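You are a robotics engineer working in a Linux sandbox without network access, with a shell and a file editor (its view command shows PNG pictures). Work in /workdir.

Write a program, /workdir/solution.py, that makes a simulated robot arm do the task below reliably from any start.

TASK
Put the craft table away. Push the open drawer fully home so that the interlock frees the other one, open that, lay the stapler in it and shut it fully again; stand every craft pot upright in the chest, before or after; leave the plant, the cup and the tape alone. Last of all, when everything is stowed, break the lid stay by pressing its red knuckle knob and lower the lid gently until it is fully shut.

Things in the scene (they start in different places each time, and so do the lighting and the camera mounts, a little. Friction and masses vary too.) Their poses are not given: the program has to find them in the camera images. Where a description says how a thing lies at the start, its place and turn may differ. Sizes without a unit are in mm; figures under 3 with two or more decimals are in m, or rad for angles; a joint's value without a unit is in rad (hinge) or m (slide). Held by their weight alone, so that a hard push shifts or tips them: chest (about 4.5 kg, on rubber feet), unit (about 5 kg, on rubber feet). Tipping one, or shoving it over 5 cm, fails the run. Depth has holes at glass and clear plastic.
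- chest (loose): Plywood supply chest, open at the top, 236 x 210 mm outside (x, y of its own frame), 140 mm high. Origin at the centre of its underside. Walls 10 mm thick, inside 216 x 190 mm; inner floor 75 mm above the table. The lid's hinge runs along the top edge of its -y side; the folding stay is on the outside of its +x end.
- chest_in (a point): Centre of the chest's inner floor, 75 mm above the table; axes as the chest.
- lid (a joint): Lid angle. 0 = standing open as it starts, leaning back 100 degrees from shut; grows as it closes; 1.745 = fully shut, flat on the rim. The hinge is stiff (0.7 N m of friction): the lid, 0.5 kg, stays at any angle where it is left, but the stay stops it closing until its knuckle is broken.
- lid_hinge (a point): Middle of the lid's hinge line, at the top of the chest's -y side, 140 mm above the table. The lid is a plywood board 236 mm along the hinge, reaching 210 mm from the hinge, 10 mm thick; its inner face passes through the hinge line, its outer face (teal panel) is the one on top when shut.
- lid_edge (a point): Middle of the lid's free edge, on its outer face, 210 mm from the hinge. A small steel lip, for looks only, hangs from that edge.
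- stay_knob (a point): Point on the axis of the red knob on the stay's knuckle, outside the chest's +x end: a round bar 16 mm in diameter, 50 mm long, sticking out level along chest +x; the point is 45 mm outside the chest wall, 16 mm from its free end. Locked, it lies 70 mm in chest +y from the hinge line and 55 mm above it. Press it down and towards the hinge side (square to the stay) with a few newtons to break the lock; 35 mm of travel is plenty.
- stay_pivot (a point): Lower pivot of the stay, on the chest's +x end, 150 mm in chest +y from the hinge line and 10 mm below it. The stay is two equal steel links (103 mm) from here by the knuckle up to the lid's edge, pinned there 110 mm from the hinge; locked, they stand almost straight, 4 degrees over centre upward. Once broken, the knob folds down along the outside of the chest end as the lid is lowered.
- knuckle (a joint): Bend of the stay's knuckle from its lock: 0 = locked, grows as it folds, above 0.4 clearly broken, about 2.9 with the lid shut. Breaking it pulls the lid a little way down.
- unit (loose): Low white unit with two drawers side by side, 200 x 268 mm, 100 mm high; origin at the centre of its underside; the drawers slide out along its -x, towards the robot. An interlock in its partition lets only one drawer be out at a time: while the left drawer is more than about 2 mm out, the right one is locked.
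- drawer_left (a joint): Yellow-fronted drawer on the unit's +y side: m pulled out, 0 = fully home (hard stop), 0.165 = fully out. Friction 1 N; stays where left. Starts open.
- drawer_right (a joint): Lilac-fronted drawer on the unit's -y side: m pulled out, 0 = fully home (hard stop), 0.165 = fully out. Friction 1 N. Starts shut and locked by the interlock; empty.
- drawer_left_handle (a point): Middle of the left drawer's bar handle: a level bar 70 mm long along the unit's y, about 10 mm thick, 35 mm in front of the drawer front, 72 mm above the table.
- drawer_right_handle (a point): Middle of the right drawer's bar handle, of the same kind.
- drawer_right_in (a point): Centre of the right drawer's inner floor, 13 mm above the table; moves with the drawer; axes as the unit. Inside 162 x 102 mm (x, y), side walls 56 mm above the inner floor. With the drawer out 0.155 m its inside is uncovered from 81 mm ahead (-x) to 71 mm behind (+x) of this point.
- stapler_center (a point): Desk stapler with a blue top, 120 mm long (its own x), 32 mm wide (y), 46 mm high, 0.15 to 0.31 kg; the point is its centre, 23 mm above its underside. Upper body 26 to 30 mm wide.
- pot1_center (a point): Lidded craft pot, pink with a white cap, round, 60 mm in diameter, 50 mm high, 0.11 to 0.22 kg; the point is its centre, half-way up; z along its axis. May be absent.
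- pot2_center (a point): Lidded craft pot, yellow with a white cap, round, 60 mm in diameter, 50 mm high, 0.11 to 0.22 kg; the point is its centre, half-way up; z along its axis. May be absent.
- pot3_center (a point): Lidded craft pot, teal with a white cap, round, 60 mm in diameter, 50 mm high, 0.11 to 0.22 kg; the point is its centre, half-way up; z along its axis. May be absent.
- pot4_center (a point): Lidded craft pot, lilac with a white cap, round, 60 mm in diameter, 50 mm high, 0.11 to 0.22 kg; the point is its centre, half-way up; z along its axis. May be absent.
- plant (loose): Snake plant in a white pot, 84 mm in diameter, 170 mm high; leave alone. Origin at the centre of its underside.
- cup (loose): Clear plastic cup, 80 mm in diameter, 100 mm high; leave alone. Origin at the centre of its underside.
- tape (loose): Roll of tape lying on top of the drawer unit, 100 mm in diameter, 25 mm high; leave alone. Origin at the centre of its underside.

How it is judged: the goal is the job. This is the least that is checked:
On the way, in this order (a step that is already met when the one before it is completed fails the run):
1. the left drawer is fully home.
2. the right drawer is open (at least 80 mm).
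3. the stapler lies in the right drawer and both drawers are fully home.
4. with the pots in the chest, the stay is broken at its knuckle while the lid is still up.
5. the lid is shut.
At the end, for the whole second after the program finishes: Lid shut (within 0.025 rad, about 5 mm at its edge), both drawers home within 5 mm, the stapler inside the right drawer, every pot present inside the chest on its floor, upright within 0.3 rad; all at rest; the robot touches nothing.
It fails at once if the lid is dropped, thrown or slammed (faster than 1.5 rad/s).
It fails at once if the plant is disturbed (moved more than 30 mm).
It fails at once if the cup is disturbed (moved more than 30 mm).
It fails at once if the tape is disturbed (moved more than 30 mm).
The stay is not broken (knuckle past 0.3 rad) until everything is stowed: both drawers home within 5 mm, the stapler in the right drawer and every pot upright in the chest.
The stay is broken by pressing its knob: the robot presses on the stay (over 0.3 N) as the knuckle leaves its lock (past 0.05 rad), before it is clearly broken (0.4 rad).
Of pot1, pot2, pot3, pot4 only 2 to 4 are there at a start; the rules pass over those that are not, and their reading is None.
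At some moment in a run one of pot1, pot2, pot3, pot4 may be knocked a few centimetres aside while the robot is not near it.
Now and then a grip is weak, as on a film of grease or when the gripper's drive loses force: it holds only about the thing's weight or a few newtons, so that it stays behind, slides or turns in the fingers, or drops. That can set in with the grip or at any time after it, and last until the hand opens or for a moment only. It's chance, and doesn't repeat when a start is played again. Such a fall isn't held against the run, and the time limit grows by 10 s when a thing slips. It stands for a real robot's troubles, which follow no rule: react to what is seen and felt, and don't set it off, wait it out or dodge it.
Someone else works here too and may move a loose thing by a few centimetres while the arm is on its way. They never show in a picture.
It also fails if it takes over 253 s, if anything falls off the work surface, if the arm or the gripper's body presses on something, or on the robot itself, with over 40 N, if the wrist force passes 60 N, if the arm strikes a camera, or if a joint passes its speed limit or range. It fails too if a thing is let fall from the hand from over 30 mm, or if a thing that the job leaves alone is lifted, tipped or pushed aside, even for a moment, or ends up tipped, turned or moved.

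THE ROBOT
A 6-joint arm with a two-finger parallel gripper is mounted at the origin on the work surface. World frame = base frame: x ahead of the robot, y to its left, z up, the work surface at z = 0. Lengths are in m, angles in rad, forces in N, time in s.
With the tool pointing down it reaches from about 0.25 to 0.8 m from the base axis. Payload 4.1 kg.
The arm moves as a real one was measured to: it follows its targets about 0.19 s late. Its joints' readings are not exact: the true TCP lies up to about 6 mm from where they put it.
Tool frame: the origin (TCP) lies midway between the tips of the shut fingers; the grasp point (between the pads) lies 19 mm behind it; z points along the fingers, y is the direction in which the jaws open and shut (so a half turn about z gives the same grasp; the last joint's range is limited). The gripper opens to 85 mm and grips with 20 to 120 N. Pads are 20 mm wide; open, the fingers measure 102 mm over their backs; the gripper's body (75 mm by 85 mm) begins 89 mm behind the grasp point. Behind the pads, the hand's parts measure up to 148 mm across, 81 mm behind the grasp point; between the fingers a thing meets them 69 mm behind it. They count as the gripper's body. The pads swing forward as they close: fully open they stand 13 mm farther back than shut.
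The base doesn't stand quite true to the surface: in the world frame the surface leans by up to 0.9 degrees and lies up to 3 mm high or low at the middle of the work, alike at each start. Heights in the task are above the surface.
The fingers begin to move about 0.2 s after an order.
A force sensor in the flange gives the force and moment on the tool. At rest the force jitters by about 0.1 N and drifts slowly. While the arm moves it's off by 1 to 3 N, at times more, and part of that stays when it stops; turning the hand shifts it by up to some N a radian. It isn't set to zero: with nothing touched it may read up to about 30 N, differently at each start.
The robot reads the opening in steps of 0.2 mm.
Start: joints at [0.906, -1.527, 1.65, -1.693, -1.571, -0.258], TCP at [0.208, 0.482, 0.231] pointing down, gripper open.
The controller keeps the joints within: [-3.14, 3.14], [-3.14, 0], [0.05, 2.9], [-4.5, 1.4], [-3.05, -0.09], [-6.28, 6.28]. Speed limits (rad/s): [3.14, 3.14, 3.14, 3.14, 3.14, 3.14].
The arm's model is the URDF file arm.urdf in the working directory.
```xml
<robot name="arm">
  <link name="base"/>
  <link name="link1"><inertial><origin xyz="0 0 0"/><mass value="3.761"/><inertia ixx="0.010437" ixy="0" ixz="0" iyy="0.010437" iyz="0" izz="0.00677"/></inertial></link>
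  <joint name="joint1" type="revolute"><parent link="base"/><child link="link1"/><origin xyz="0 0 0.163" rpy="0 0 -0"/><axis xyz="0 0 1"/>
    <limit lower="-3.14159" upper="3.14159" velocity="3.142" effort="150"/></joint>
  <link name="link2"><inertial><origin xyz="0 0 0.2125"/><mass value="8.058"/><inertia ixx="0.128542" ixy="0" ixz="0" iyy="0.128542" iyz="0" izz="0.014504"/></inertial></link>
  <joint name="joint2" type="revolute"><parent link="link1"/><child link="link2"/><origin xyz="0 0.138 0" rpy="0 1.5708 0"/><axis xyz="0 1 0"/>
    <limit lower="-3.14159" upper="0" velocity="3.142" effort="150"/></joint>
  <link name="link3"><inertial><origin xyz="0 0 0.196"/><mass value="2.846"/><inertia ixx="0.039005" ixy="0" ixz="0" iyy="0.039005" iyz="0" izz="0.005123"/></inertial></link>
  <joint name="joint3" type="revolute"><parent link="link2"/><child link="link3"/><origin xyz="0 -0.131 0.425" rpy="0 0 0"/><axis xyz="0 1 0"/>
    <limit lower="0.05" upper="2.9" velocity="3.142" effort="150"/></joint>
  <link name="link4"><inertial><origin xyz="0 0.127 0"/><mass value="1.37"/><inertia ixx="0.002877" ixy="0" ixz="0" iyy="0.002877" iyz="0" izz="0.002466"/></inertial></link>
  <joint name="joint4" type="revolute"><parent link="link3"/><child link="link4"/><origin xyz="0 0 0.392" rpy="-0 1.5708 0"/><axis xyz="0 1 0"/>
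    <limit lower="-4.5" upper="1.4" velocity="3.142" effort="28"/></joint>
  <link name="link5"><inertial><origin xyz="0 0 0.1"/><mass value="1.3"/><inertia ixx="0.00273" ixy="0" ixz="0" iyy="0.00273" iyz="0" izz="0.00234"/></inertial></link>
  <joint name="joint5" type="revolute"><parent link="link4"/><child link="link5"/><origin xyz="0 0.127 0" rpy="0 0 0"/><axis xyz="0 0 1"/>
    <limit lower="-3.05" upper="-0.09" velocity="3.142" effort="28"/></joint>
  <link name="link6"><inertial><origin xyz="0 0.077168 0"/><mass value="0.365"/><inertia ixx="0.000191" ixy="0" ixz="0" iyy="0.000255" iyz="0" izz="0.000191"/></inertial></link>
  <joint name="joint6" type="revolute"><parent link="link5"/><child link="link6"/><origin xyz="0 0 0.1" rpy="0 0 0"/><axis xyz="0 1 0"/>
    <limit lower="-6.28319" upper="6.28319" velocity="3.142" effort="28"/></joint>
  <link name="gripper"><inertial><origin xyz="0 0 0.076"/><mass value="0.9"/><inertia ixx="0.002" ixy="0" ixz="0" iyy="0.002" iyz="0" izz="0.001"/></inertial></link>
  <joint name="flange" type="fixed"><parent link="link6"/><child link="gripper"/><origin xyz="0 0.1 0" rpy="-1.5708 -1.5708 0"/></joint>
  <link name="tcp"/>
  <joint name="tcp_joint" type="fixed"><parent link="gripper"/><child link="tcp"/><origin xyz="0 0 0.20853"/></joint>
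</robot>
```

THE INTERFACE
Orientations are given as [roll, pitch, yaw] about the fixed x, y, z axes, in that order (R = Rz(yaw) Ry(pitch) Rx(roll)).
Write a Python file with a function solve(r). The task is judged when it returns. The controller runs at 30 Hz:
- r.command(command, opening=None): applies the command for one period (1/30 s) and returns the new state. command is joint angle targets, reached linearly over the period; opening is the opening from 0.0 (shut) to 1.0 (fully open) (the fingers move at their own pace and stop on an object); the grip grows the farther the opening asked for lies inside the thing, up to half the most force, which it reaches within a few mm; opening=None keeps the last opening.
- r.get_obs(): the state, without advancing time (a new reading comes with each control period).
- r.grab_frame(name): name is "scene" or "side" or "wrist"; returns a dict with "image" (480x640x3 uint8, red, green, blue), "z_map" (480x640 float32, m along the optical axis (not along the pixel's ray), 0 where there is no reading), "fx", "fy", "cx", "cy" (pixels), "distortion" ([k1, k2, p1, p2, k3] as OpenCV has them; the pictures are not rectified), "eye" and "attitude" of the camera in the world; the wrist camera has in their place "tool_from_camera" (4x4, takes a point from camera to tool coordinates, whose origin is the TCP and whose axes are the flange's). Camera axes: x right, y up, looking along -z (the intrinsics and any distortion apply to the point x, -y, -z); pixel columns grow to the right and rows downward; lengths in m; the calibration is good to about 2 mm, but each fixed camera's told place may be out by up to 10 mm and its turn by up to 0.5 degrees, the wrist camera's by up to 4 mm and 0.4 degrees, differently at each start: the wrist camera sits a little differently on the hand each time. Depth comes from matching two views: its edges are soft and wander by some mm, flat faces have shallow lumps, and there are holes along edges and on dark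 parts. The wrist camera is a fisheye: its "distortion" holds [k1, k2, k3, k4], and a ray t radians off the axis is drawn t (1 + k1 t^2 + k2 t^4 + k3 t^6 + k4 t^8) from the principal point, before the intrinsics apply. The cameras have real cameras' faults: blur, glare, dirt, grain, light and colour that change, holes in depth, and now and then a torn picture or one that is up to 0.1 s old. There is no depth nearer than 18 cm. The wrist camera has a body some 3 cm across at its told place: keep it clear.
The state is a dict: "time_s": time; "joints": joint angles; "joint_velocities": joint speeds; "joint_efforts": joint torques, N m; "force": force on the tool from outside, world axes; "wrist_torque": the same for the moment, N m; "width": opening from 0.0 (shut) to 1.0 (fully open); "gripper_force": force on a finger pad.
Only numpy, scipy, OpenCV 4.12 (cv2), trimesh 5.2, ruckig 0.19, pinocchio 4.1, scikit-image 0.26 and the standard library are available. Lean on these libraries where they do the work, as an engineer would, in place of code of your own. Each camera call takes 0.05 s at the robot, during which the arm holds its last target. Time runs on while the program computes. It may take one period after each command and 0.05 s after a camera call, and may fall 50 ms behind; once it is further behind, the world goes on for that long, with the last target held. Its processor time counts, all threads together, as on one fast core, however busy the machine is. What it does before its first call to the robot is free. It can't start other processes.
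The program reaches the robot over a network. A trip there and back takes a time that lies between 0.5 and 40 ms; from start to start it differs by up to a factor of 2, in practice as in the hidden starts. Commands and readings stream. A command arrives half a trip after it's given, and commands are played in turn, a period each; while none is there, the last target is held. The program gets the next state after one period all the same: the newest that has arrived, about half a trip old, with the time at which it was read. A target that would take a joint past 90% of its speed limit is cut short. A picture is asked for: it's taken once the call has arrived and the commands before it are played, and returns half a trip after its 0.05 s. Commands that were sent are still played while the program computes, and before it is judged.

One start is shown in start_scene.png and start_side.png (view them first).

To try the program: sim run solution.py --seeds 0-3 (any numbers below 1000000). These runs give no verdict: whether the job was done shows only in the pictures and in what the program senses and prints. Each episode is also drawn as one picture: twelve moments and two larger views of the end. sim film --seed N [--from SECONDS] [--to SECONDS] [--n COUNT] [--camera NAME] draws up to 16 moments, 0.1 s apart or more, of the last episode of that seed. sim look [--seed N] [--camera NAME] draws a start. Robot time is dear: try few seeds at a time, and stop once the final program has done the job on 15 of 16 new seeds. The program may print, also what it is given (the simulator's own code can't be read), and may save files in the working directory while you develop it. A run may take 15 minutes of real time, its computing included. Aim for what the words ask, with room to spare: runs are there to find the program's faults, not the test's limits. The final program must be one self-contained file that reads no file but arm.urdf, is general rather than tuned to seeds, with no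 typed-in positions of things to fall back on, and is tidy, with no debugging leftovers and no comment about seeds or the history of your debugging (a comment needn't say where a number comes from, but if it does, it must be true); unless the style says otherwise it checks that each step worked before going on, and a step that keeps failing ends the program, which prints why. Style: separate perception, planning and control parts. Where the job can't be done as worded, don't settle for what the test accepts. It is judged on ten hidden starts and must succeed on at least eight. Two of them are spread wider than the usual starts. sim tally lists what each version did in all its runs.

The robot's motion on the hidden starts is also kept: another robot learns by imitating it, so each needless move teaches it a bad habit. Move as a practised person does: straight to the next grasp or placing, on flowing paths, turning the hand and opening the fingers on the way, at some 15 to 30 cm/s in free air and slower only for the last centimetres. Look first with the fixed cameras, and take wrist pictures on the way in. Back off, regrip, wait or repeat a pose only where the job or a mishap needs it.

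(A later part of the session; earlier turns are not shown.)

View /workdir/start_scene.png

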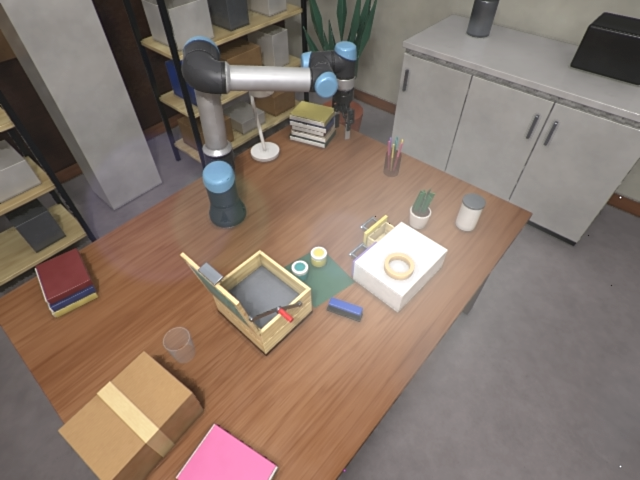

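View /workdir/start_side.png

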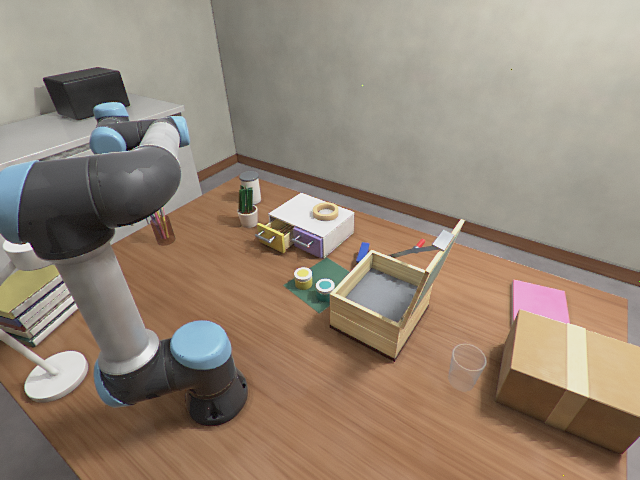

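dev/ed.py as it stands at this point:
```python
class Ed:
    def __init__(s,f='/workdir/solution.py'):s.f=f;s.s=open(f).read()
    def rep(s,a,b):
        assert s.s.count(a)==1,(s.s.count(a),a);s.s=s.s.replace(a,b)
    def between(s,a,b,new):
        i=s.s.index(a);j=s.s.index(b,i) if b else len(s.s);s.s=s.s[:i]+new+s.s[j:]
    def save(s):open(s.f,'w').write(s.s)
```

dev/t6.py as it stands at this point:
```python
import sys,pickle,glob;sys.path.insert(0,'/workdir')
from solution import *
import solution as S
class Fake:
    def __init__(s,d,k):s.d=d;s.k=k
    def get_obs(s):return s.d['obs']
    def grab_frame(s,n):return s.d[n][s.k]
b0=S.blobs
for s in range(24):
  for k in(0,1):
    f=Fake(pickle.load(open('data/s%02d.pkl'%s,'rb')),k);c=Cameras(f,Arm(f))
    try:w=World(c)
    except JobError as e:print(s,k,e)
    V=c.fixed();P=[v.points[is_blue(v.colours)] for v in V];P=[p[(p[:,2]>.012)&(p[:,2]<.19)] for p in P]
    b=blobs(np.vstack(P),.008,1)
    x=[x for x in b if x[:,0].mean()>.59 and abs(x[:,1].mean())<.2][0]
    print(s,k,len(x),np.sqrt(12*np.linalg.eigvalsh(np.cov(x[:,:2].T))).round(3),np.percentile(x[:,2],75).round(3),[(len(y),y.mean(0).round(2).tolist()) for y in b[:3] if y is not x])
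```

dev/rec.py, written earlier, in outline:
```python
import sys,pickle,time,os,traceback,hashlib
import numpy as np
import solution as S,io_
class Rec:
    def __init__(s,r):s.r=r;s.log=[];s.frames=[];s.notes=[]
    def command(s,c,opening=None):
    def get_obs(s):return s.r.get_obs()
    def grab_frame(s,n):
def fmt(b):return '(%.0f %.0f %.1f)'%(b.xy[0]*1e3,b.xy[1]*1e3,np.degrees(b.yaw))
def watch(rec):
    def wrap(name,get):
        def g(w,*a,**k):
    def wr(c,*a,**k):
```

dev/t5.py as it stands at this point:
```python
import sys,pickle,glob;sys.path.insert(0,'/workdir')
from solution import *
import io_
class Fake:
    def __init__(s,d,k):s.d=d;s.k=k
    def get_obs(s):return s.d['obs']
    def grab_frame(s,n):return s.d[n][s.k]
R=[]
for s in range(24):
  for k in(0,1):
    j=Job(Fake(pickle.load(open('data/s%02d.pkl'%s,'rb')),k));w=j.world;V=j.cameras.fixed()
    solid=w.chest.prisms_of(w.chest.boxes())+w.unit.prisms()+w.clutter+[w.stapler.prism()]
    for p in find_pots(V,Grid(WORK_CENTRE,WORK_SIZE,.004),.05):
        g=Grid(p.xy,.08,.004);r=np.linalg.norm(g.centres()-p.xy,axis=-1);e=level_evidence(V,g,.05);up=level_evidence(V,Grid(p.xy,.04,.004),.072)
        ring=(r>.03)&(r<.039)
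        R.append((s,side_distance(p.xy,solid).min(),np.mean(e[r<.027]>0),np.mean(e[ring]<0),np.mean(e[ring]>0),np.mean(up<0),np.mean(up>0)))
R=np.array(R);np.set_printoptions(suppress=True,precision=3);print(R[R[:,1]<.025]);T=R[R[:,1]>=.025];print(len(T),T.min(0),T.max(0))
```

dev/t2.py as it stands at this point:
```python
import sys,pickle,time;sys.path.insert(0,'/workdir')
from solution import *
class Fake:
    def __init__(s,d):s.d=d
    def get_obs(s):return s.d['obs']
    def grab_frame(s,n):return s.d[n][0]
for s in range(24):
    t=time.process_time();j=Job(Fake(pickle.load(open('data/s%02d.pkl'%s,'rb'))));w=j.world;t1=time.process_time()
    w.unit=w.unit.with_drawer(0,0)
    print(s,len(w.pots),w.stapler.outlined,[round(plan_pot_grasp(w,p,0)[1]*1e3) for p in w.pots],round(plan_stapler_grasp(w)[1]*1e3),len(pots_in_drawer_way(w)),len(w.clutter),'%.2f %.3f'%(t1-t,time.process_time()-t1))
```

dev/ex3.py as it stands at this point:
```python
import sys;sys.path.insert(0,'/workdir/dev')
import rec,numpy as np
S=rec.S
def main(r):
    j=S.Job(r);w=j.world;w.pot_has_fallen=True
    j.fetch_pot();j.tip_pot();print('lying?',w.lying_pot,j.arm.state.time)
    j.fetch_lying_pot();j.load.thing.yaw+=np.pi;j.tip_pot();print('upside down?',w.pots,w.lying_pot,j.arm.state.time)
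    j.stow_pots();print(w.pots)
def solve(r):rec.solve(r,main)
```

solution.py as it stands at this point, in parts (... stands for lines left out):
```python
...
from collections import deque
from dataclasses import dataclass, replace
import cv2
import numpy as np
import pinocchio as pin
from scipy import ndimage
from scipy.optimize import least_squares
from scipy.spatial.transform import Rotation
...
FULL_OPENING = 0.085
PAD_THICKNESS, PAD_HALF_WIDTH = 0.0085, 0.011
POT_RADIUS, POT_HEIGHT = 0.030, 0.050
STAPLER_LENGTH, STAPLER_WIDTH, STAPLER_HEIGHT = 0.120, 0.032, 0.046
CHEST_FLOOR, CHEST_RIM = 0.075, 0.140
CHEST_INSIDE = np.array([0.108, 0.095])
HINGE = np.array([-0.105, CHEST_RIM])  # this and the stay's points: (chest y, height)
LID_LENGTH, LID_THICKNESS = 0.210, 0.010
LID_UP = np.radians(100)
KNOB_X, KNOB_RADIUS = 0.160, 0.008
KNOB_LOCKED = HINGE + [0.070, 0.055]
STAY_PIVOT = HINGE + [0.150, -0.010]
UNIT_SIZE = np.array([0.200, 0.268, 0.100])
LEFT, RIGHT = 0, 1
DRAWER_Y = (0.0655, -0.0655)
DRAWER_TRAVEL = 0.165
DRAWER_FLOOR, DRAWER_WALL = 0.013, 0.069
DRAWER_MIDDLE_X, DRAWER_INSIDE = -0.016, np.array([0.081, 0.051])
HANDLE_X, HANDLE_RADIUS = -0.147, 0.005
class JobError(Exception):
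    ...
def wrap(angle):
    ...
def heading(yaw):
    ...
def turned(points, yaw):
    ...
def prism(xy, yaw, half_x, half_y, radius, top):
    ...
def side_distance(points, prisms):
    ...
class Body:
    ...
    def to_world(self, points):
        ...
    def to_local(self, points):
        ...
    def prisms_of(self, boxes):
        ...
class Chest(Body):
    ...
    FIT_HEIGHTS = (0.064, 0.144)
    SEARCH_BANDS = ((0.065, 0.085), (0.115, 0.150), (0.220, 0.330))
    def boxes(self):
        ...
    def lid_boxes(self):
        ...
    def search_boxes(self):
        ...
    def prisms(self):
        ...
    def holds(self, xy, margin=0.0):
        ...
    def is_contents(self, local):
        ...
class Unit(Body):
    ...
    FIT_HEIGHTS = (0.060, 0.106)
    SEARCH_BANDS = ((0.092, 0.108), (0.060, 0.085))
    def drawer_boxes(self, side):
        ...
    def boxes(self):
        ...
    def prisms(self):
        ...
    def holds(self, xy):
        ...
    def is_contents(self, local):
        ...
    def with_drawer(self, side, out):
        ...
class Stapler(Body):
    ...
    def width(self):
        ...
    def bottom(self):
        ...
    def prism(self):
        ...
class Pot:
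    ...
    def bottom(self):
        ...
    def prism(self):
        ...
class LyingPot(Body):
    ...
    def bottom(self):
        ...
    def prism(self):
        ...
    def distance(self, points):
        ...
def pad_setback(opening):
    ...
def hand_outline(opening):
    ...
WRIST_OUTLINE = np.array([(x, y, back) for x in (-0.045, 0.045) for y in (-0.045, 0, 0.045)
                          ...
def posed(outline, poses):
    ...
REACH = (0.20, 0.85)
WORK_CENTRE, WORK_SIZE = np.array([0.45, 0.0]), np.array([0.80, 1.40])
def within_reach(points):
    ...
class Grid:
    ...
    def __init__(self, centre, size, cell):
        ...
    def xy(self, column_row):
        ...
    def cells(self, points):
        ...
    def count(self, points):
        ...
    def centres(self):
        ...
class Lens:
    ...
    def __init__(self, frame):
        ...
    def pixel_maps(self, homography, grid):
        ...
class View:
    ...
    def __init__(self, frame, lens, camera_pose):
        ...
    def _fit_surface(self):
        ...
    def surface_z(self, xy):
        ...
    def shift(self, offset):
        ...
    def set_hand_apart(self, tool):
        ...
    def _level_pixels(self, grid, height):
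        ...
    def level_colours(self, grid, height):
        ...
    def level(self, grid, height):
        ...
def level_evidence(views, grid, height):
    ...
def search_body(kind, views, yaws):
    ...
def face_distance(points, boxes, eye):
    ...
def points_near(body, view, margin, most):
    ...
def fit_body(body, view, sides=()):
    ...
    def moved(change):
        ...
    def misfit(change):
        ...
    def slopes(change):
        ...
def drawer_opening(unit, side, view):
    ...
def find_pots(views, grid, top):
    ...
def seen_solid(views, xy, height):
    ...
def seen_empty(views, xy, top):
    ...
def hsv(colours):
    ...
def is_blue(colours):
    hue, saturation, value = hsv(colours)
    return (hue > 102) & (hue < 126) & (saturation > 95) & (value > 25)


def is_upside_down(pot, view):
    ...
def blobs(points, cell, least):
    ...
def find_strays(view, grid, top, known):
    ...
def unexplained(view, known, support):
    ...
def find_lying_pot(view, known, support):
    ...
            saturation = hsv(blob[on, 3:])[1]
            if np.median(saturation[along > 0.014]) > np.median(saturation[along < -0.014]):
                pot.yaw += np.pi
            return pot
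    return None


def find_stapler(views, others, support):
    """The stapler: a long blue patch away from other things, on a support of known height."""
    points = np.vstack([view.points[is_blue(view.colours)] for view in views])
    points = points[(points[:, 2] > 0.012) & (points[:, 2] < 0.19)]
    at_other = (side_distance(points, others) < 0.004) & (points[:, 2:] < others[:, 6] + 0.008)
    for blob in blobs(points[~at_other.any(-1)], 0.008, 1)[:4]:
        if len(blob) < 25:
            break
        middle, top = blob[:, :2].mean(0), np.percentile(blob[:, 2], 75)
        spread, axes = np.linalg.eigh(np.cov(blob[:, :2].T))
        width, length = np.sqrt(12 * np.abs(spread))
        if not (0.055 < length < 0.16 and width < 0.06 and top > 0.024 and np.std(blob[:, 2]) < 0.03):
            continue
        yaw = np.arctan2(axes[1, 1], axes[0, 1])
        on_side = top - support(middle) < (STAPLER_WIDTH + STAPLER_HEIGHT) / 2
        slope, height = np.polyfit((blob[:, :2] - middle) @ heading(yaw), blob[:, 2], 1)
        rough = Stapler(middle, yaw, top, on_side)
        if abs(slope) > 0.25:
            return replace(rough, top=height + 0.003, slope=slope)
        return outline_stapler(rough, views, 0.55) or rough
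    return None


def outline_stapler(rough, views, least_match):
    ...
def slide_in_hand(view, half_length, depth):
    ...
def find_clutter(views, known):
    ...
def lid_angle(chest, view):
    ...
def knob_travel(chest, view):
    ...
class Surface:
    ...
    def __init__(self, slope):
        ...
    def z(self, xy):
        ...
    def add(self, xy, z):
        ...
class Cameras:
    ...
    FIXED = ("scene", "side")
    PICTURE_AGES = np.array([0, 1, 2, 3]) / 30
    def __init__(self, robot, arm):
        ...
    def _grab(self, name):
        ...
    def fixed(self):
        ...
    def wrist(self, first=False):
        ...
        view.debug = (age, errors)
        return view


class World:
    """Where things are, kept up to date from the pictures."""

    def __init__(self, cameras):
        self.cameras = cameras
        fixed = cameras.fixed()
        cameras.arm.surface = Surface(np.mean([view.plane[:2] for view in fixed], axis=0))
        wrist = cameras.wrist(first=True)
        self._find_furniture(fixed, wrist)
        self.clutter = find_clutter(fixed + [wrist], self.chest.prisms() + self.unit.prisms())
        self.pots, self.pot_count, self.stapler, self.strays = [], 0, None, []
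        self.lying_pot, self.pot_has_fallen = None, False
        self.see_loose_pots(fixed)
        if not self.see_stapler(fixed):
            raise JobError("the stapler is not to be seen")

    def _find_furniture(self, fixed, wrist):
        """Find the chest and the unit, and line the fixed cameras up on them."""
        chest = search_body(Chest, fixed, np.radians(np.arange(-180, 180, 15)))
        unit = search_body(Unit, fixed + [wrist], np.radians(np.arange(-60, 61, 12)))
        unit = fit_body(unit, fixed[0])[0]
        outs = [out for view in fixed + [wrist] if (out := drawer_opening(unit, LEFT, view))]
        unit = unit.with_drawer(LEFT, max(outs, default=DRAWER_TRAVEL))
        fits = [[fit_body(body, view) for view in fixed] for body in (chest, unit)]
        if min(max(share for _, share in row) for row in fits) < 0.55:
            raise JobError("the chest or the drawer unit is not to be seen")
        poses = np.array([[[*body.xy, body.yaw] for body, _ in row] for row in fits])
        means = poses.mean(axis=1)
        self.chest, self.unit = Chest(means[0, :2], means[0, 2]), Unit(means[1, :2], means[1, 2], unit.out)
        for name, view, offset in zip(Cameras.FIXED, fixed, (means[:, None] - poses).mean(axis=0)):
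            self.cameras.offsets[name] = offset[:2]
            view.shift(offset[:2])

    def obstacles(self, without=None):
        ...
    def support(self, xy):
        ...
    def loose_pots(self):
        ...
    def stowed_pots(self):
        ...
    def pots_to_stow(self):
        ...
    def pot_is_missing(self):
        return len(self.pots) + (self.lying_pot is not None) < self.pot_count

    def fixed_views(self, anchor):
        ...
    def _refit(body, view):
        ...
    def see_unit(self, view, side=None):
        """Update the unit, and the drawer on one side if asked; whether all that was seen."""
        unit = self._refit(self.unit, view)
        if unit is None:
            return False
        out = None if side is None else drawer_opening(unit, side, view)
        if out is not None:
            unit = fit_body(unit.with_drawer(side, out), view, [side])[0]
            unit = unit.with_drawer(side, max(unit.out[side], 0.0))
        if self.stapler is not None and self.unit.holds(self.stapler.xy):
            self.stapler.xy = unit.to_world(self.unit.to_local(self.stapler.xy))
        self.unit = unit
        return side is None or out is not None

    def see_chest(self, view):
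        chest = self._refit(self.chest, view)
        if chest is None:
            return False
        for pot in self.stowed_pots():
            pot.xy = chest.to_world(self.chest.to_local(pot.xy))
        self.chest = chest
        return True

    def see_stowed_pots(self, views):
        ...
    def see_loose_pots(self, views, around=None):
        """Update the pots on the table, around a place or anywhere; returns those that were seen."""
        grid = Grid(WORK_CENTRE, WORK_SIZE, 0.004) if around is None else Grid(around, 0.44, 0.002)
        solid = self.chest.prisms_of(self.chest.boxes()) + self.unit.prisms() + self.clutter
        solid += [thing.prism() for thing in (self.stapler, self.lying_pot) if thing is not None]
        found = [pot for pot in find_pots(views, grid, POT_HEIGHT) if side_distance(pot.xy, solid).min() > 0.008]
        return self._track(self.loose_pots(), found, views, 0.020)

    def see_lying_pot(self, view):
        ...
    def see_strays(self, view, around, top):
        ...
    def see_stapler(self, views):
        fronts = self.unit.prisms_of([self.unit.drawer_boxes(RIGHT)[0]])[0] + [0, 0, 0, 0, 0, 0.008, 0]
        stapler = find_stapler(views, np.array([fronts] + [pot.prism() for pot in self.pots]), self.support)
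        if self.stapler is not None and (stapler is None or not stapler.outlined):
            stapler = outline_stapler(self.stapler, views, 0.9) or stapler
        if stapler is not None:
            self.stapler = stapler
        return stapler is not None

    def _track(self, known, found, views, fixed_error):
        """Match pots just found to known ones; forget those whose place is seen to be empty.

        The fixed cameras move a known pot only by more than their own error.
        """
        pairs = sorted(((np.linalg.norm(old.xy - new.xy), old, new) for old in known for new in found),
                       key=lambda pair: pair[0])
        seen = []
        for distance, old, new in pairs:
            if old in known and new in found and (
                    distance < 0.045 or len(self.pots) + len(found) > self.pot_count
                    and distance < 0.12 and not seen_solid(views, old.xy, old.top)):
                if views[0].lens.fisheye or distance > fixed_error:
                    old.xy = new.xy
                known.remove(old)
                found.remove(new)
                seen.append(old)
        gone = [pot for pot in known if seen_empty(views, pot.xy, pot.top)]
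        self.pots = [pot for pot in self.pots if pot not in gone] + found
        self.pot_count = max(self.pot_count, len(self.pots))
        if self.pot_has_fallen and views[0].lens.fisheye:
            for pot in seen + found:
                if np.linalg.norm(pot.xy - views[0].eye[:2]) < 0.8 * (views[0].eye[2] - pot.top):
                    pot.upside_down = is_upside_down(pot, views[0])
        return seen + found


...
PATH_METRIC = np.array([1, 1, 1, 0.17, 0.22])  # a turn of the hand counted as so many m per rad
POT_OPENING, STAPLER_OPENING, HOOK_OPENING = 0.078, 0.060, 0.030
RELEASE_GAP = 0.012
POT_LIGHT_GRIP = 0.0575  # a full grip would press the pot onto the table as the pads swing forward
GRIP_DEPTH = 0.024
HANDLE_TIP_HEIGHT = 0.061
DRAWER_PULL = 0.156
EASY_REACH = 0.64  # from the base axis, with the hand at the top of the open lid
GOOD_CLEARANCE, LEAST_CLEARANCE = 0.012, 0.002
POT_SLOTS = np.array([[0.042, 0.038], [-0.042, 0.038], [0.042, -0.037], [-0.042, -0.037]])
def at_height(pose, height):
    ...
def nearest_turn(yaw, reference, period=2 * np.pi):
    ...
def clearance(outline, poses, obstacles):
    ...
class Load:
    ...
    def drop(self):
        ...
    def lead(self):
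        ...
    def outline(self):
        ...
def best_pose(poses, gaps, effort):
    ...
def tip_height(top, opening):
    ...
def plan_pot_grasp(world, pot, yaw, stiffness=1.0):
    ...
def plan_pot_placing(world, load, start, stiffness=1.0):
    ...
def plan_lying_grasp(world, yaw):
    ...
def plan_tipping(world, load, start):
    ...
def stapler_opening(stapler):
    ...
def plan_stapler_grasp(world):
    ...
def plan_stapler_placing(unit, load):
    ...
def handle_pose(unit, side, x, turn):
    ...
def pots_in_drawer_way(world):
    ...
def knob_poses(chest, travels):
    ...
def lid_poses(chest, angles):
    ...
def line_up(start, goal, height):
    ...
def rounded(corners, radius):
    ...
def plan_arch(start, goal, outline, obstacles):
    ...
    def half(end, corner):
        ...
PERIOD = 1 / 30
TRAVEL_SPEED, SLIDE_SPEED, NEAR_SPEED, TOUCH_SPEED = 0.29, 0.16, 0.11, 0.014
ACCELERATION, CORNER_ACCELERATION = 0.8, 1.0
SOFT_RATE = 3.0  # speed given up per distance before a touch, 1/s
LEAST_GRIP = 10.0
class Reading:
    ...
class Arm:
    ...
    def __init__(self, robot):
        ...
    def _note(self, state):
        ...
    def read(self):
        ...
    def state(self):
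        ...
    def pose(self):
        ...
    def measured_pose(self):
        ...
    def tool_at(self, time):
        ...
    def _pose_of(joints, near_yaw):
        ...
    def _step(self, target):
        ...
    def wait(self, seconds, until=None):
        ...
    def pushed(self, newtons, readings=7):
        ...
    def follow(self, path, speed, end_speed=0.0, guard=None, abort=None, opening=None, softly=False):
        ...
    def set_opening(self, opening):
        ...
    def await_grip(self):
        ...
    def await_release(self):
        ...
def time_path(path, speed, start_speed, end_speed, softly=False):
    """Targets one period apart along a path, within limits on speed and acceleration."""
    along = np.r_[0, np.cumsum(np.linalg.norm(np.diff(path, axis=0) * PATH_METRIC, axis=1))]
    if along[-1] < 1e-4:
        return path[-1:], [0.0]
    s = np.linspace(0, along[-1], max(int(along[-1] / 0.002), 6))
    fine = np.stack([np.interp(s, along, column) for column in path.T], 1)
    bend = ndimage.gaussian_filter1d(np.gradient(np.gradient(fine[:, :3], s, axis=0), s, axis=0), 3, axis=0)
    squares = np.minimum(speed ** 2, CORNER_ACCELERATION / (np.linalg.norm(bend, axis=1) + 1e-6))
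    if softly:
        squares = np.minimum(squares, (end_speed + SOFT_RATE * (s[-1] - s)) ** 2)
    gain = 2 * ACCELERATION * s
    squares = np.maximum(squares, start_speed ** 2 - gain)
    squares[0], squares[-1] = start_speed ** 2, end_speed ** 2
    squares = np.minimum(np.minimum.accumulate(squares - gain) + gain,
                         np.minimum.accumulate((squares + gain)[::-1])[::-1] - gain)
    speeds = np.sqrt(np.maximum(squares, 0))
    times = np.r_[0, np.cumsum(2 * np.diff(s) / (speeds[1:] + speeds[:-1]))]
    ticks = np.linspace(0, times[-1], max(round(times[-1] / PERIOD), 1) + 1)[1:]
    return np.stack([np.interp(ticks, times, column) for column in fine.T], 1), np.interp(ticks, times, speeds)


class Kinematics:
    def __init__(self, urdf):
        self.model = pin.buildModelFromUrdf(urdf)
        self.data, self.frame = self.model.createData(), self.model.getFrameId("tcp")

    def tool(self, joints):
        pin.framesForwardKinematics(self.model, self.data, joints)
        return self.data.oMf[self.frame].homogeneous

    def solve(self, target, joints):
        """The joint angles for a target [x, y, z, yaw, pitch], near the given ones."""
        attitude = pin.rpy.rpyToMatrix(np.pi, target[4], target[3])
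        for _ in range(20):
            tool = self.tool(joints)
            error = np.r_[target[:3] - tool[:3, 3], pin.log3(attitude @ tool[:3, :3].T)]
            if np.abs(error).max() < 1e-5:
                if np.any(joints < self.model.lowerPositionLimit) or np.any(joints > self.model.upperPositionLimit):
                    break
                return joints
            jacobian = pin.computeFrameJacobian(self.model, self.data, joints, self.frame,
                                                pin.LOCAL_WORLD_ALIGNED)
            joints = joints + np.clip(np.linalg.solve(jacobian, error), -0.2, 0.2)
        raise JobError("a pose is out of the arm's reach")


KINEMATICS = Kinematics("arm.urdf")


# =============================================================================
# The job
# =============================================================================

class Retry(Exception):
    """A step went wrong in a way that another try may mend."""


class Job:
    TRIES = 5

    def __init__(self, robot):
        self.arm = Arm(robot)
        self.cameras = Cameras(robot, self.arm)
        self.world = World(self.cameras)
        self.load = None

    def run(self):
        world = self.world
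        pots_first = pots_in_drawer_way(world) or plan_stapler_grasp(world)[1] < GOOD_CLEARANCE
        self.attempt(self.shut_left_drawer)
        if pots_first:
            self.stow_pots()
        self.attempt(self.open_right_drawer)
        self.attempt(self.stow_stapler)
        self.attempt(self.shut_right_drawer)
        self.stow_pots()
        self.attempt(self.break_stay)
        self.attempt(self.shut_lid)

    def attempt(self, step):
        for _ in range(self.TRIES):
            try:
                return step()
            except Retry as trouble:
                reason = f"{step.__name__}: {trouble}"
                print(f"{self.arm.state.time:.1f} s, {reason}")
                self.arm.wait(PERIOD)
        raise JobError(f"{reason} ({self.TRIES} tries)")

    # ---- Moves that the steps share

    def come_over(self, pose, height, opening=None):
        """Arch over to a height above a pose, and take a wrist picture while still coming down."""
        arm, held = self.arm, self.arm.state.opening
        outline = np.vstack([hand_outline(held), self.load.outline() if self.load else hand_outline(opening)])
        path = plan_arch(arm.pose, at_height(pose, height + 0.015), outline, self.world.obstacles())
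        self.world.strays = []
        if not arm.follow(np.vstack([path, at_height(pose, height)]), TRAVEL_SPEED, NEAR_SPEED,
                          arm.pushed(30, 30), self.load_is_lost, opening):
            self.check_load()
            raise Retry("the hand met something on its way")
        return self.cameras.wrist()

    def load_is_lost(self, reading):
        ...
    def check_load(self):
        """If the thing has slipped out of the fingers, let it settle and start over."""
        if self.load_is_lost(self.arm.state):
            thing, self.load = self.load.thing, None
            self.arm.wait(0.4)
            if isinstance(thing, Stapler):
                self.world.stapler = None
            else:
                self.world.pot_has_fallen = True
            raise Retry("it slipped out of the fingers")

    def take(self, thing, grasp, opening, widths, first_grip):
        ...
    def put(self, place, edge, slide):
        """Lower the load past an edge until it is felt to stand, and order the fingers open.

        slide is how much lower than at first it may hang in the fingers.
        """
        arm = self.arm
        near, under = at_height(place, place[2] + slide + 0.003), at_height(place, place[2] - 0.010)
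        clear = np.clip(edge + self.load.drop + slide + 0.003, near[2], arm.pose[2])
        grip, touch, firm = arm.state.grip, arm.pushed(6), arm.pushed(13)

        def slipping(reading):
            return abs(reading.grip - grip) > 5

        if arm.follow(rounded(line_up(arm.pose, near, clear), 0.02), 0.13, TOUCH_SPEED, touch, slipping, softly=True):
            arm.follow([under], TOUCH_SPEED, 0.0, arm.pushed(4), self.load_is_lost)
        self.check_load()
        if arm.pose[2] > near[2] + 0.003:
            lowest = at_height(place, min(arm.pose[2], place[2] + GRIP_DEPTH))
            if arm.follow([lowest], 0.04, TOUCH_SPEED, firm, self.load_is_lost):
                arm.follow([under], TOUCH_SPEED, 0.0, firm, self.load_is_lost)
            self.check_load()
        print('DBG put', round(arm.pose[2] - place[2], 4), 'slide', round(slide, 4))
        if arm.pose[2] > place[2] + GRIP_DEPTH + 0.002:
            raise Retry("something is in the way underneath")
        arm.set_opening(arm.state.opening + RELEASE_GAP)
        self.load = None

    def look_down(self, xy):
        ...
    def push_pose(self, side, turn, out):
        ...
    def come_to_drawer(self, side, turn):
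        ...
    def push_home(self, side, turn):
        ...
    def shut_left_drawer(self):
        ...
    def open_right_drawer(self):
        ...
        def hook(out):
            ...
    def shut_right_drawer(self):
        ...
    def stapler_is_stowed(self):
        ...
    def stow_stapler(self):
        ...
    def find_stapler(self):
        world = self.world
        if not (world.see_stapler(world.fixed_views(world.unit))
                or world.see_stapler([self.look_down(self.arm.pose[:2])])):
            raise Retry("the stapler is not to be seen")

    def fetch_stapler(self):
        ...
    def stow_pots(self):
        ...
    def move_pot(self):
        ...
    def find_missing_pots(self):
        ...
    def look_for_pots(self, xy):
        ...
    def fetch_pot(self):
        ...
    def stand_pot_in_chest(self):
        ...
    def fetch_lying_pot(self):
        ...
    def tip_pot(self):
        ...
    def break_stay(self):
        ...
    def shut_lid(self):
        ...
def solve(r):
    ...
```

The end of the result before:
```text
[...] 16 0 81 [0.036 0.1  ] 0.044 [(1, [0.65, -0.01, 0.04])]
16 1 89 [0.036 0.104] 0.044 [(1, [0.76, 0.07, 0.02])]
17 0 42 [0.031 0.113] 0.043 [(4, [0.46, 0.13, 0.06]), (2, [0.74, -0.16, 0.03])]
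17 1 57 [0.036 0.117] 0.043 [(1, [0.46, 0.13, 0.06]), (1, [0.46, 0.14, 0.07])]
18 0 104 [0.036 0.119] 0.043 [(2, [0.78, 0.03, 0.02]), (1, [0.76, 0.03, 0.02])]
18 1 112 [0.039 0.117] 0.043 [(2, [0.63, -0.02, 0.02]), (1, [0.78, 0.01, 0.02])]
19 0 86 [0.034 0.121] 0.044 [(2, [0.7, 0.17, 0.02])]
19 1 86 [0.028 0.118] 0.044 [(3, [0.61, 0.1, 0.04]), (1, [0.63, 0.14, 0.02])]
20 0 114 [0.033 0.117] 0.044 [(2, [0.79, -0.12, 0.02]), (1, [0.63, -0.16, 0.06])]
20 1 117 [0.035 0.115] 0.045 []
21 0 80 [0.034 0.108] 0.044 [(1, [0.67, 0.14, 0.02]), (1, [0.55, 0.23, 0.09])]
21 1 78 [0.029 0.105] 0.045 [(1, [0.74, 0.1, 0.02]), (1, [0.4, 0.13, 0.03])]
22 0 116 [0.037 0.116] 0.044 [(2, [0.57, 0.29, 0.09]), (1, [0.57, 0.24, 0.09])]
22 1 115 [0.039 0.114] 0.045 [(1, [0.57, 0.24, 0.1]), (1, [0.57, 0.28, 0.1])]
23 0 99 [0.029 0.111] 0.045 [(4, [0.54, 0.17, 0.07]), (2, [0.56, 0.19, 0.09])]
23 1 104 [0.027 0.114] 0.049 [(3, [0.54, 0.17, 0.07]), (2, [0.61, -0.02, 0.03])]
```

```bash
cd /workdir/dev; python - <<'E'
from ed import Ed
e=Ed()
e.rep("(hue > 102) & (hue < 126) & (saturation > 95) & (value > 25)","(hue > 97) & (hue < 132) & (saturation > 55) & (value > 20)")
e.between("def find_stapler(views","        if len(blob) < 25:\n            break\n        middle, top",'''def find_stapler(views, others, support):
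    """The stapler: a long blue patch off the other things or, in glare, any patch of its size and height."""
    points = np.vstack([view.points for view in views])
    high = (points[:, 2] > 0.015) & (points[:, 2] < 0.19)
    points, blue = points[high], is_blue(np.vstack([view.colours for view in views])[high])
    stapler = stapler_among(points[blue], views, others, support)
    if stapler is None:
        stapler = stapler_among(points[np.abs(points[:, 2] - STAPLER_HEIGHT) < 0.008], views, others, support)
        return stapler if stapler is not None and stapler.outlined else None
    return stapler


def stapler_among(points, views, others, support):
    margin = 0.005 if views[0].lens.fisheye else 0.012
    points = points[::len(points) // 4000 + 1]
    at_other = (side_distance(points, others) < margin) & (points[:, 2:] < others[:, 6] + 0.008)
    for blob in blobs(points[~at_other.any(-1)], 0.008, 1)[:4]:
''')
e.rep("        if len(blob) < 25:\n            break\n        middle, top","        if len(blob) < 20:\n            break\n        middle, top")
e.between("        fronts = self.unit","        if self.stapler is not None and (stapler",'''        others = self.unit.prisms_of(self.unit.boxes()) + self.chest.prisms_of(self.chest.boxes()) + self.clutter
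        stapler = find_stapler(views, np.array(others + [pot.prism() for pot in self.pots]), self.support)
''')
e.save()
E
cd ..; python dev/t6.py | awk '{print $1,$2,$3,$4,$5,$6,$7}' | sort -k3 -n | head -6;  python dev/t5.py
cat > dev/t7.py <<'E'
import sys,pickle,glob;sys.path.insert(0,'/workdir')
from solution import *
import solution as S
from t6f import Fake
for s in range(24):
    out=[]
    for mode in(0,1):
        S.is_blue=is_blue if mode==0 else (lambda c:np.zeros(len(c),bool))
        f=Fake(pickle.load(open('data/s%02d.pkl'%s,'rb')),1)
        try:w=World(Cameras(f,Arm(f)));out.append((w.stapler.xy.round(3).tolist(),round(float(np.degrees(w.stapler.yaw)%180)),w.stapler.outlined,w.stapler.on_side))
        except JobError as e:out.append(e)
    print(s,out)
E
sed -n '/^class Fake/,/grab_frame/p' dev/t6.py > dev/t6f.py; python dev/t7.py
```

```text
0 1 30 [0.036 0.084] 0.041 [(26,
9 0 65 [0.031 0.117] 0.046 [(35,
17 0 67 [0.036 0.117] 0.042 [(11,
9 1 79 [0.027 0.109] 0.046 [(29,
17 1 84 [0.036 0.119] 0.044 [(8,
1 0 87 [0.038 0.105] 0.044 [(14,
[[ 0.     0.003  0.834  0.371  0.241  0.744  0.091]
 [ 1.    -0.003  0.855  0.457  0.388  0.595  0.14 ]
 [ 1.    -0.013  0.772  0.276  0.345  0.744  0.083]
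 [ 2.    -0.     0.834  0.328  0.31   0.835  0.033]
 [ 2.    -0.001  0.724  0.284  0.224  0.694  0.091]
 [ 3.     0.     0.903  0.181  0.353  0.512  0.223]
 [ 4.    -0.001  0.807  0.302  0.353  0.802  0.074]
 [ 5.     0.002  0.848  0.466  0.31   0.62   0.14 ]
 [ 5.    -0.003  0.91   0.336  0.405  0.884  0.033]
 [ 5.    -0.     0.669  0.517  0.224  0.81   0.107]
 [ 8.    -0.001  0.848  0.302  0.302  0.777  0.074]
 [ 9.    -0.002  0.821  0.302  0.302  0.595  0.223]
 [ 9.    -0.002  0.731  0.534  0.353  0.711  0.058]
 [10.     0.     0.821  0.284  0.259  0.826  0.099]
 [10.     0.011  0.772  0.241  0.25   0.727  0.124]
 [12.    -0.001  0.814  0.224  0.267  0.512  0.14 ]
 [12.    -0.001  0.841  0.345  0.422  0.686  0.017]
 [13.    -0.002  0.745  0.336  0.276  0.752  0.066]
 [13.    -0.002  0.876  0.276  0.267  0.653  0.157]
 [15.    -0.003  0.731  0.621  0.216  0.826  0.041]
 [15.    -0.001  0.841  0.345  0.362  0.678  0.198]
 [16.    -0.001  0.869  0.233  0.302  0.719  0.165]
 [16.    -0.     0.724  0.569  0.345  0.595  0.256]
 [16.    -0.004  0.8    0.569  0.328  0.868  0.017]
 [16.     0.     0.793  0.259  0.259  0.446  0.24 ]
 [18.    -0.001  0.772  0.388  0.448  0.529  0.223]
 [18.    -0.002  0.841  0.483  0.345  0.686  0.132]
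 [18.    -0.002  0.848  0.198  0.31   0.504  0.256]
 [19.    -0.001  0.91   0.25   0.422  0.603  0.174]
 [19.    -0.003  0.91   0.267  0.353  0.669  0.19 ]
 [19.    -0.002  0.766  0.543  0.328  0.694  0.091]
 [20.    -0.003  0.703  0.638  0.302  0.579  0.116]
 [21.    -0.001  0.834  0.284  0.267  0.736  0.157]
 [21.    -0.002  0.855  0.448  0.345  0.678  0.14 ]
 [21.     0.002  0.869  0.241  0.362  0.81   0.099]
 [22.    -0.003  0.855  0.25   0.336  0.653  0.223]
 [23.     0.     0.828  0.328  0.276  0.868  0.083]
 [23.     0.006  0.8    0.302  0.293  0.76   0.099]]
150 [0.    0.047 0.572 0.388 0.    0.876 0.   ] [23.     0.18   0.959  0.948  0.181  1.     0.041]
0 [([0.706, 0.089], 163, True, np.False_), ([0.704, 0.085], 169, True, np.False_)]
1 [([0.672, 0.024], 38, True, np.False_), ([0.672, 0.023], 37, True, np.False_)]
2 [([0.714, -0.065], 12, True, np.False_), ([0.715, -0.064], 14, True, np.False_)]
3 [([0.702, 0.049], 1, True, np.False_), ([0.701, 0.048], 2, True, np.False_)]
4 [([0.641, -0.097], 159, True, np.False_), ([0.642, -0.098], 158, True, np.False_)]
5 [([0.674, -0.05], 4, True, np.False_), ([0.671, -0.052], 4, True, np.False_)]
6 [([0.604, 0.054], 162, True, np.False_), ([0.603, 0.053], 161, True, np.False_)]
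7 [([0.704, 0.117], 18, True, np.False_), ([0.707, 0.116], 19, True, np.False_)]
8 [([0.641, -0.159], 160, True, np.False_), ([0.639, -0.159], 159, True, np.False_)]
9 [([0.666, 0.014], 139, True, np.False_), ([0.666, 0.014], 138, True, np.False_)]
10 [([0.685, 0.07], 158, True, np.False_), ([0.686, 0.069], 158, True, np.False_)]
11 [([0.658, -0.082], 5, True, np.False_), ([0.657, -0.082], 5, True, np.False_)]
12 [([0.665, 0.123], 36, True, np.False_), ([0.666, 0.123], 36, True, np.False_)]
13 [([0.684, -0.002], 29, True, np.False_), ([0.683, -0.003], 28, True, np.False_)]
14 [([0.654, 0.113], 172, True, np.False_), ([0.653, 0.114], 172, True, np.False_)]
15 [([0.672, -0.0], 14, True, np.False_), ([0.671, -0.002], 13, True, np.False_)]
16 [([0.695, 0.024], 44, True, np.False_), ([0.693, 0.022], 45, True, np.False_)]
17 [([0.678, -0.169], 176, True, np.False_), ([0.679, -0.171], 176, True, np.False_)]
18 [([0.7, -0.015], 13, True, np.False_), ([0.701, -0.014], 13, True, np.False_)]
19 [([0.693, 0.132], 20, True, np.False_), ([0.692, 0.129], 18, True, np.False_)]
20 [([0.708, -0.136], 9, True, np.False_), ([0.708, -0.136], 9, True, np.False_)]
21 [([0.663, 0.097], 176, True, np.False_), ([0.662, 0.096], 175, True, np.False_)]
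22 [([0.713, -0.004], 161, True, np.False_), ([0.712, -0.006], 161, True, np.False_)]
23 [([0.66, -0.039], 11, True, np.False_), ([0.66, -0.039], 12, True, np.False_)]
```

```bash
cd /workdir/dev; python - <<'E'
from ed import Ed
e=Ed()
e.s=e.s.replace("        self.load = None\n\n    def run","\n    def run").replace("self.load","self.world.load").replace("self.world.load_is_lost","self.load_is_lost")
e.rep("self.lying_pot, self.pot_has_fallen = None, False","self.lying_pot, self.pot_has_fallen, self.load = None, False, None")
e.rep('''        return len(self.pots) + (self.lying_pot is not None) < self.pot_count
''','''        in_hand = self.load is not None and not isinstance(self.load.thing, Stapler)
        return len(self.pots) + (self.lying_pot is not None) + in_hand < self.pot_count
''')
e.rep('''        found = [pot for pot in find_pots(views, grid, POT_HEIGHT) if side_distance(pot.xy, solid).min() > 0.008]
        return self._track(self.loose_pots(), found, views, 0.020)''','''        room = {pot: side_distance(pot.xy, solid).min() for pot in find_pots(views, grid, POT_HEIGHT)}
        found = [pot for pot in room if room[pot] > 0.018]
        certain = [pot for pot in found if room[pot] > 0.040 or self.pot_count == 0]
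        return self._track(self.loose_pots(), found, views, 0.020, certain)''')
e.between("    def _track(","        if self.pot_has_fallen and",'''    def _track(self, known, found, views, fixed_error, certain=()):
        """Match pots just found to known ones; forget those whose place is seen to be empty.

        The fixed cameras move a known pot only by more than their own error. A pot that
        matches none is taken for a missing one, or raises the count if it is certain.
        """
        pairs = sorted(((np.linalg.norm(old.xy - new.xy), old, new) for old in known for new in found),
                       key=lambda pair: pair[0])
        seen = []
        for distance, old, new in pairs:
            knocked = distance < 0.13 and not self.pot_is_missing() and not seen_solid(views, old.xy, old.top)
            if old in known and new in found and (distance < 0.045 or knocked):
                if views[0].lens.fisheye or distance > fixed_error:
                    old.xy = new.xy
                known.remove(old)
                found.remove(new)
                seen.append(old)
        self.pots = [pot for pot in self.pots if pot not in known or not seen_empty(views, pot.xy, pot.top)]
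        for pot in found:
            if pot in certain and not self.pot_is_missing():
                self.pot_count += 1
            if self.pot_is_missing():
                self.pots.append(pot)
                seen.append(pot)
''')
e.rep("            for pot in seen + found:","            for pot in seen:")
e.rep("        return seen + found\n","        return seen\n")
e.rep('''            knocked = distance < 0.13 and not self.pot_is_missing() and not seen_solid(views, old.xy, old.top)
            if old in known and new in found and (distance < 0.045 or knocked):
''','''            if old in known and new in found and (distance < 0.045 or self._knocked(old, distance, views)):
''')
e.rep('''    def _track(''','''    def _knocked(self, pot, distance, views):
        """Whether a pot found so far from a known one can be that one."""
        return distance < 0.13 and not self.pot_is_missing() and not seen_solid(views, pot.xy, pot.top)

    def _track(''')
e.between("    def __init__(self, cameras):","    def _find_furniture",'''    def __init__(self, cameras):
        self.cameras = cameras
        self.chest = self.unit = self.stapler = self.lying_pot = self.load = None
        self.pots, self.clutter, self.strays = [], [], []
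        self.pot_count, self.pot_has_fallen = 0, False

    def survey(self):
        """Find everything from where the arm starts; whether it was all there."""
        self.cameras.offsets.clear()
        self.pots, self.pot_count, self.stapler = [], 0, None
        fixed = self.cameras.fixed()
        self.cameras.arm.surface = Surface(np.mean([view.plane[:2] for view in fixed], axis=0))
        wrist = self.cameras.wrist(first=True)
        if not self._find_furniture(fixed, wrist):
            return False
        self.clutter = find_clutter(fixed + [wrist], self.chest.prisms() + self.unit.prisms())
        self.see_loose_pots(fixed)
        return self.see_stapler(fixed) and self.pot_count > 0

''')
e.rep('''< 0.55:
            raise JobError("the chest or the drawer unit is not to be seen")''','''< 0.55:
            return False''')
e.rep("if min(max(share for _, share in row) for row in fits)","if min(share for row in fits for _, share in row)")
e.rep('''            view.shift(offset[:2])
''','''            view.shift(offset[:2])
        return True
''')
e.rep('''        world = self.world
        pots_first''','''        world = self.world
        self.attempt(self.survey)
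        pots_first''')
e.rep('''    # ---- Moves that the steps share
''','''    def survey(self):
        if not self.world.survey():
            raise Retry("the chest, the unit, the stapler or the pots are not to be seen")

    # ---- Moves that the steps share
''')
e.save()
E
cd ..; sed -i 's/w=j.world;t1/w=j.world;w.survey();t1/' dev/t2.py; sed -i 's/w=j.world;w.pot_has/w=j.world;w.survey();w.pot_has/' dev/ex3.py;  python dev/t2.py | awk '{printf "%s ",$2}'
cat > dev/ex4.py <<'E'
import sys;sys.path.insert(0,'/workdir/dev')
import rec,numpy as np
S=rec.S
def main(r):
    j=S.Job(r);w=j.world;a=j.arm;j.survey()
    j.attempt(j.shut_left_drawer);j.attempt(j.open_right_drawer)
    # set the stapler down askew, one end on the drawer's side wall
    j.fetch_stapler();ld=w.load
    p=S.plan_stapler_placing(w.unit,ld);p[:2]+=S.turned([0,-.012],w.unit.yaw);p[3]+=1.0;p[2]=.069+ld.drop
    j.come_over(p,p[2]+.07);j.put(p,0,0.);a.opening=.085;a.wait(1.)
    a.follow([S.at_height(a.pose,a.pose[2]+.08)],.15)
    j.attempt(j.stow_stapler);j.attempt(j.shut_right_drawer)
    # set a pot down on the rim, a little inside
    j.fetch_pot();ld=w.load
    p=np.r_[w.chest.to_world([0,.088]),.14+ld.drop,w.chest.yaw+np.pi/2,0]
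    w.see_chest(j.come_over(p,p[2]+.04));p[:2]=w.chest.to_world([0,.085]);j.put(p,0,0.);a.opening=.085;a.wait(1.)
    a.follow([S.at_height(a.pose,a.pose[2]+.08)],.15);w.pot_has_fallen=True
    j.stow_pots();print(w.pots)
def solve(r):rec.solve(r,main)
E
sim run dev/ex4.py --seeds 11; grep -v 'age 0' data/r_6b22.txt
```

```text
3 2 2 3 4 4 3 2 2 4 2 2 4 4 4 4 4 4 4 2 3 2 3 4 seed 11: ran (40.96 s, 0.25 s of it while the program computed)
  peaks (forces smoothed over 0.04 s; joint_speed as a share of its limit): {'wrist_N': 16.98, 'joint_speed': 0.49}; upsets: ['pot3 knocked at 23.1 s']
  printed:
    DBG home 0.0009 (0.0, 0.0)
    DBG put -0.0007 slide 0.0
    DBG put 0.0165 slide 0.003
    DBG home -0.0017 (0.0, 0.0)
    DBG put 0.0013 slide 0.0
    DBG put 0.0012 slide 0.0
    [Pot(xy=array([ 0.44345571, -0.22555136]), top=0.125, upside_down=False), Pot(xy=array([ 0.38593118, -0.30311551]), top=0.125, upside_down=False)]
    TAG 6b22
seed 11 drawn, picture: /workdir/pics/film_52_11.png
1 run
  0.34 see_loose_pots 2 -> [[446, 28], [538, -84]] U(667 205 -3.0) C(428 -273 -9.6)  [18 ms]
  0.34 see_stapler True -> (658 -84 -176.1)0.045 True False 0.00  [17 ms]
  1.93 see_unit True -> (679 206 -3.6)[0.051 0.   ]  [62 ms]
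  4.38 see_unit True -> (678 206 -3.3)[0. 0.]  [53 ms]
  5.29 see_unit True -> (679 206 -3.6)[0. 0.]  [25 ms]
  7.95 see_unit True -> (679 207 -3.2)[0.    0.151]  [50 ms]
  9.87 see_stapler True -> (666 -76 -176.0)0.046 True False 0.00  [17 ms]
  9.87 see_loose_pots 0 -> [[446, 28], [538, -84]]  [11 ms]
 16.12 see_stapler True -> (508 148 -140.9)0.084 False False 0.39  [4 ms]
 16.98 see_stapler True -> (505 154 47.3)0.086 False False -0.53  [20 ms]
 16.98 see_loose_pots 1 -> [[446, 28], [542, -70]]  [12 ms]
 19.73 see_unit True -> (673 207 -3.4)[0.    0.151]  [28 ms]
 22.17 see_loose_pots 2 -> [[446, 28], [542, -70]]  [12 ms]
 23.58 see_unit True -> (675 210 -3.0)[0.   0.16]  [45 ms]
 23.58 see_stapler True -> (482 151 174.6)0.059 True False 0.00  [16 ms]
 27.13 see_unit True -> (672 206 -4.5)[0. 0.]  [40 ms]
 27.13 see_loose_pots 2 -> [[508, 54], [540, -72]]  [11 ms]
 28.08 see_loose_pots 2 -> [[510, 50], [542, -74]]  [7 ms]
 28.08 see_strays None -> []  [2 ms]
 30.88 see_chest True -> (434 -273 -9.5)  [16 ms]
 33.81 see_loose_pots 1 -> [[542, -74]]  [10 ms]
 33.81 see_stowed_pots 1 -> [[542, -74], [444, -225]]  [3 ms]
 34.89 see_loose_pots 1 -> [[544, -78], [444, -225]]  [20 ms]
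 34.89 see_strays None -> []  [3 ms]
 35.73 see_stowed_pots 1 -> [[544, -78], [444, -225]]  [9 ms]
 37.88 see_chest True -> (433 -274 -9.5)  [18 ms]
 37.88 see_stowed_pots 0 -> [[443, -226]]  [5 ms]
 37.88 see_strays None -> []  [2 ms]
 39.46 see_loose_pots 0 -> [[443, -226], [386, -303]]  [15 ms]
```

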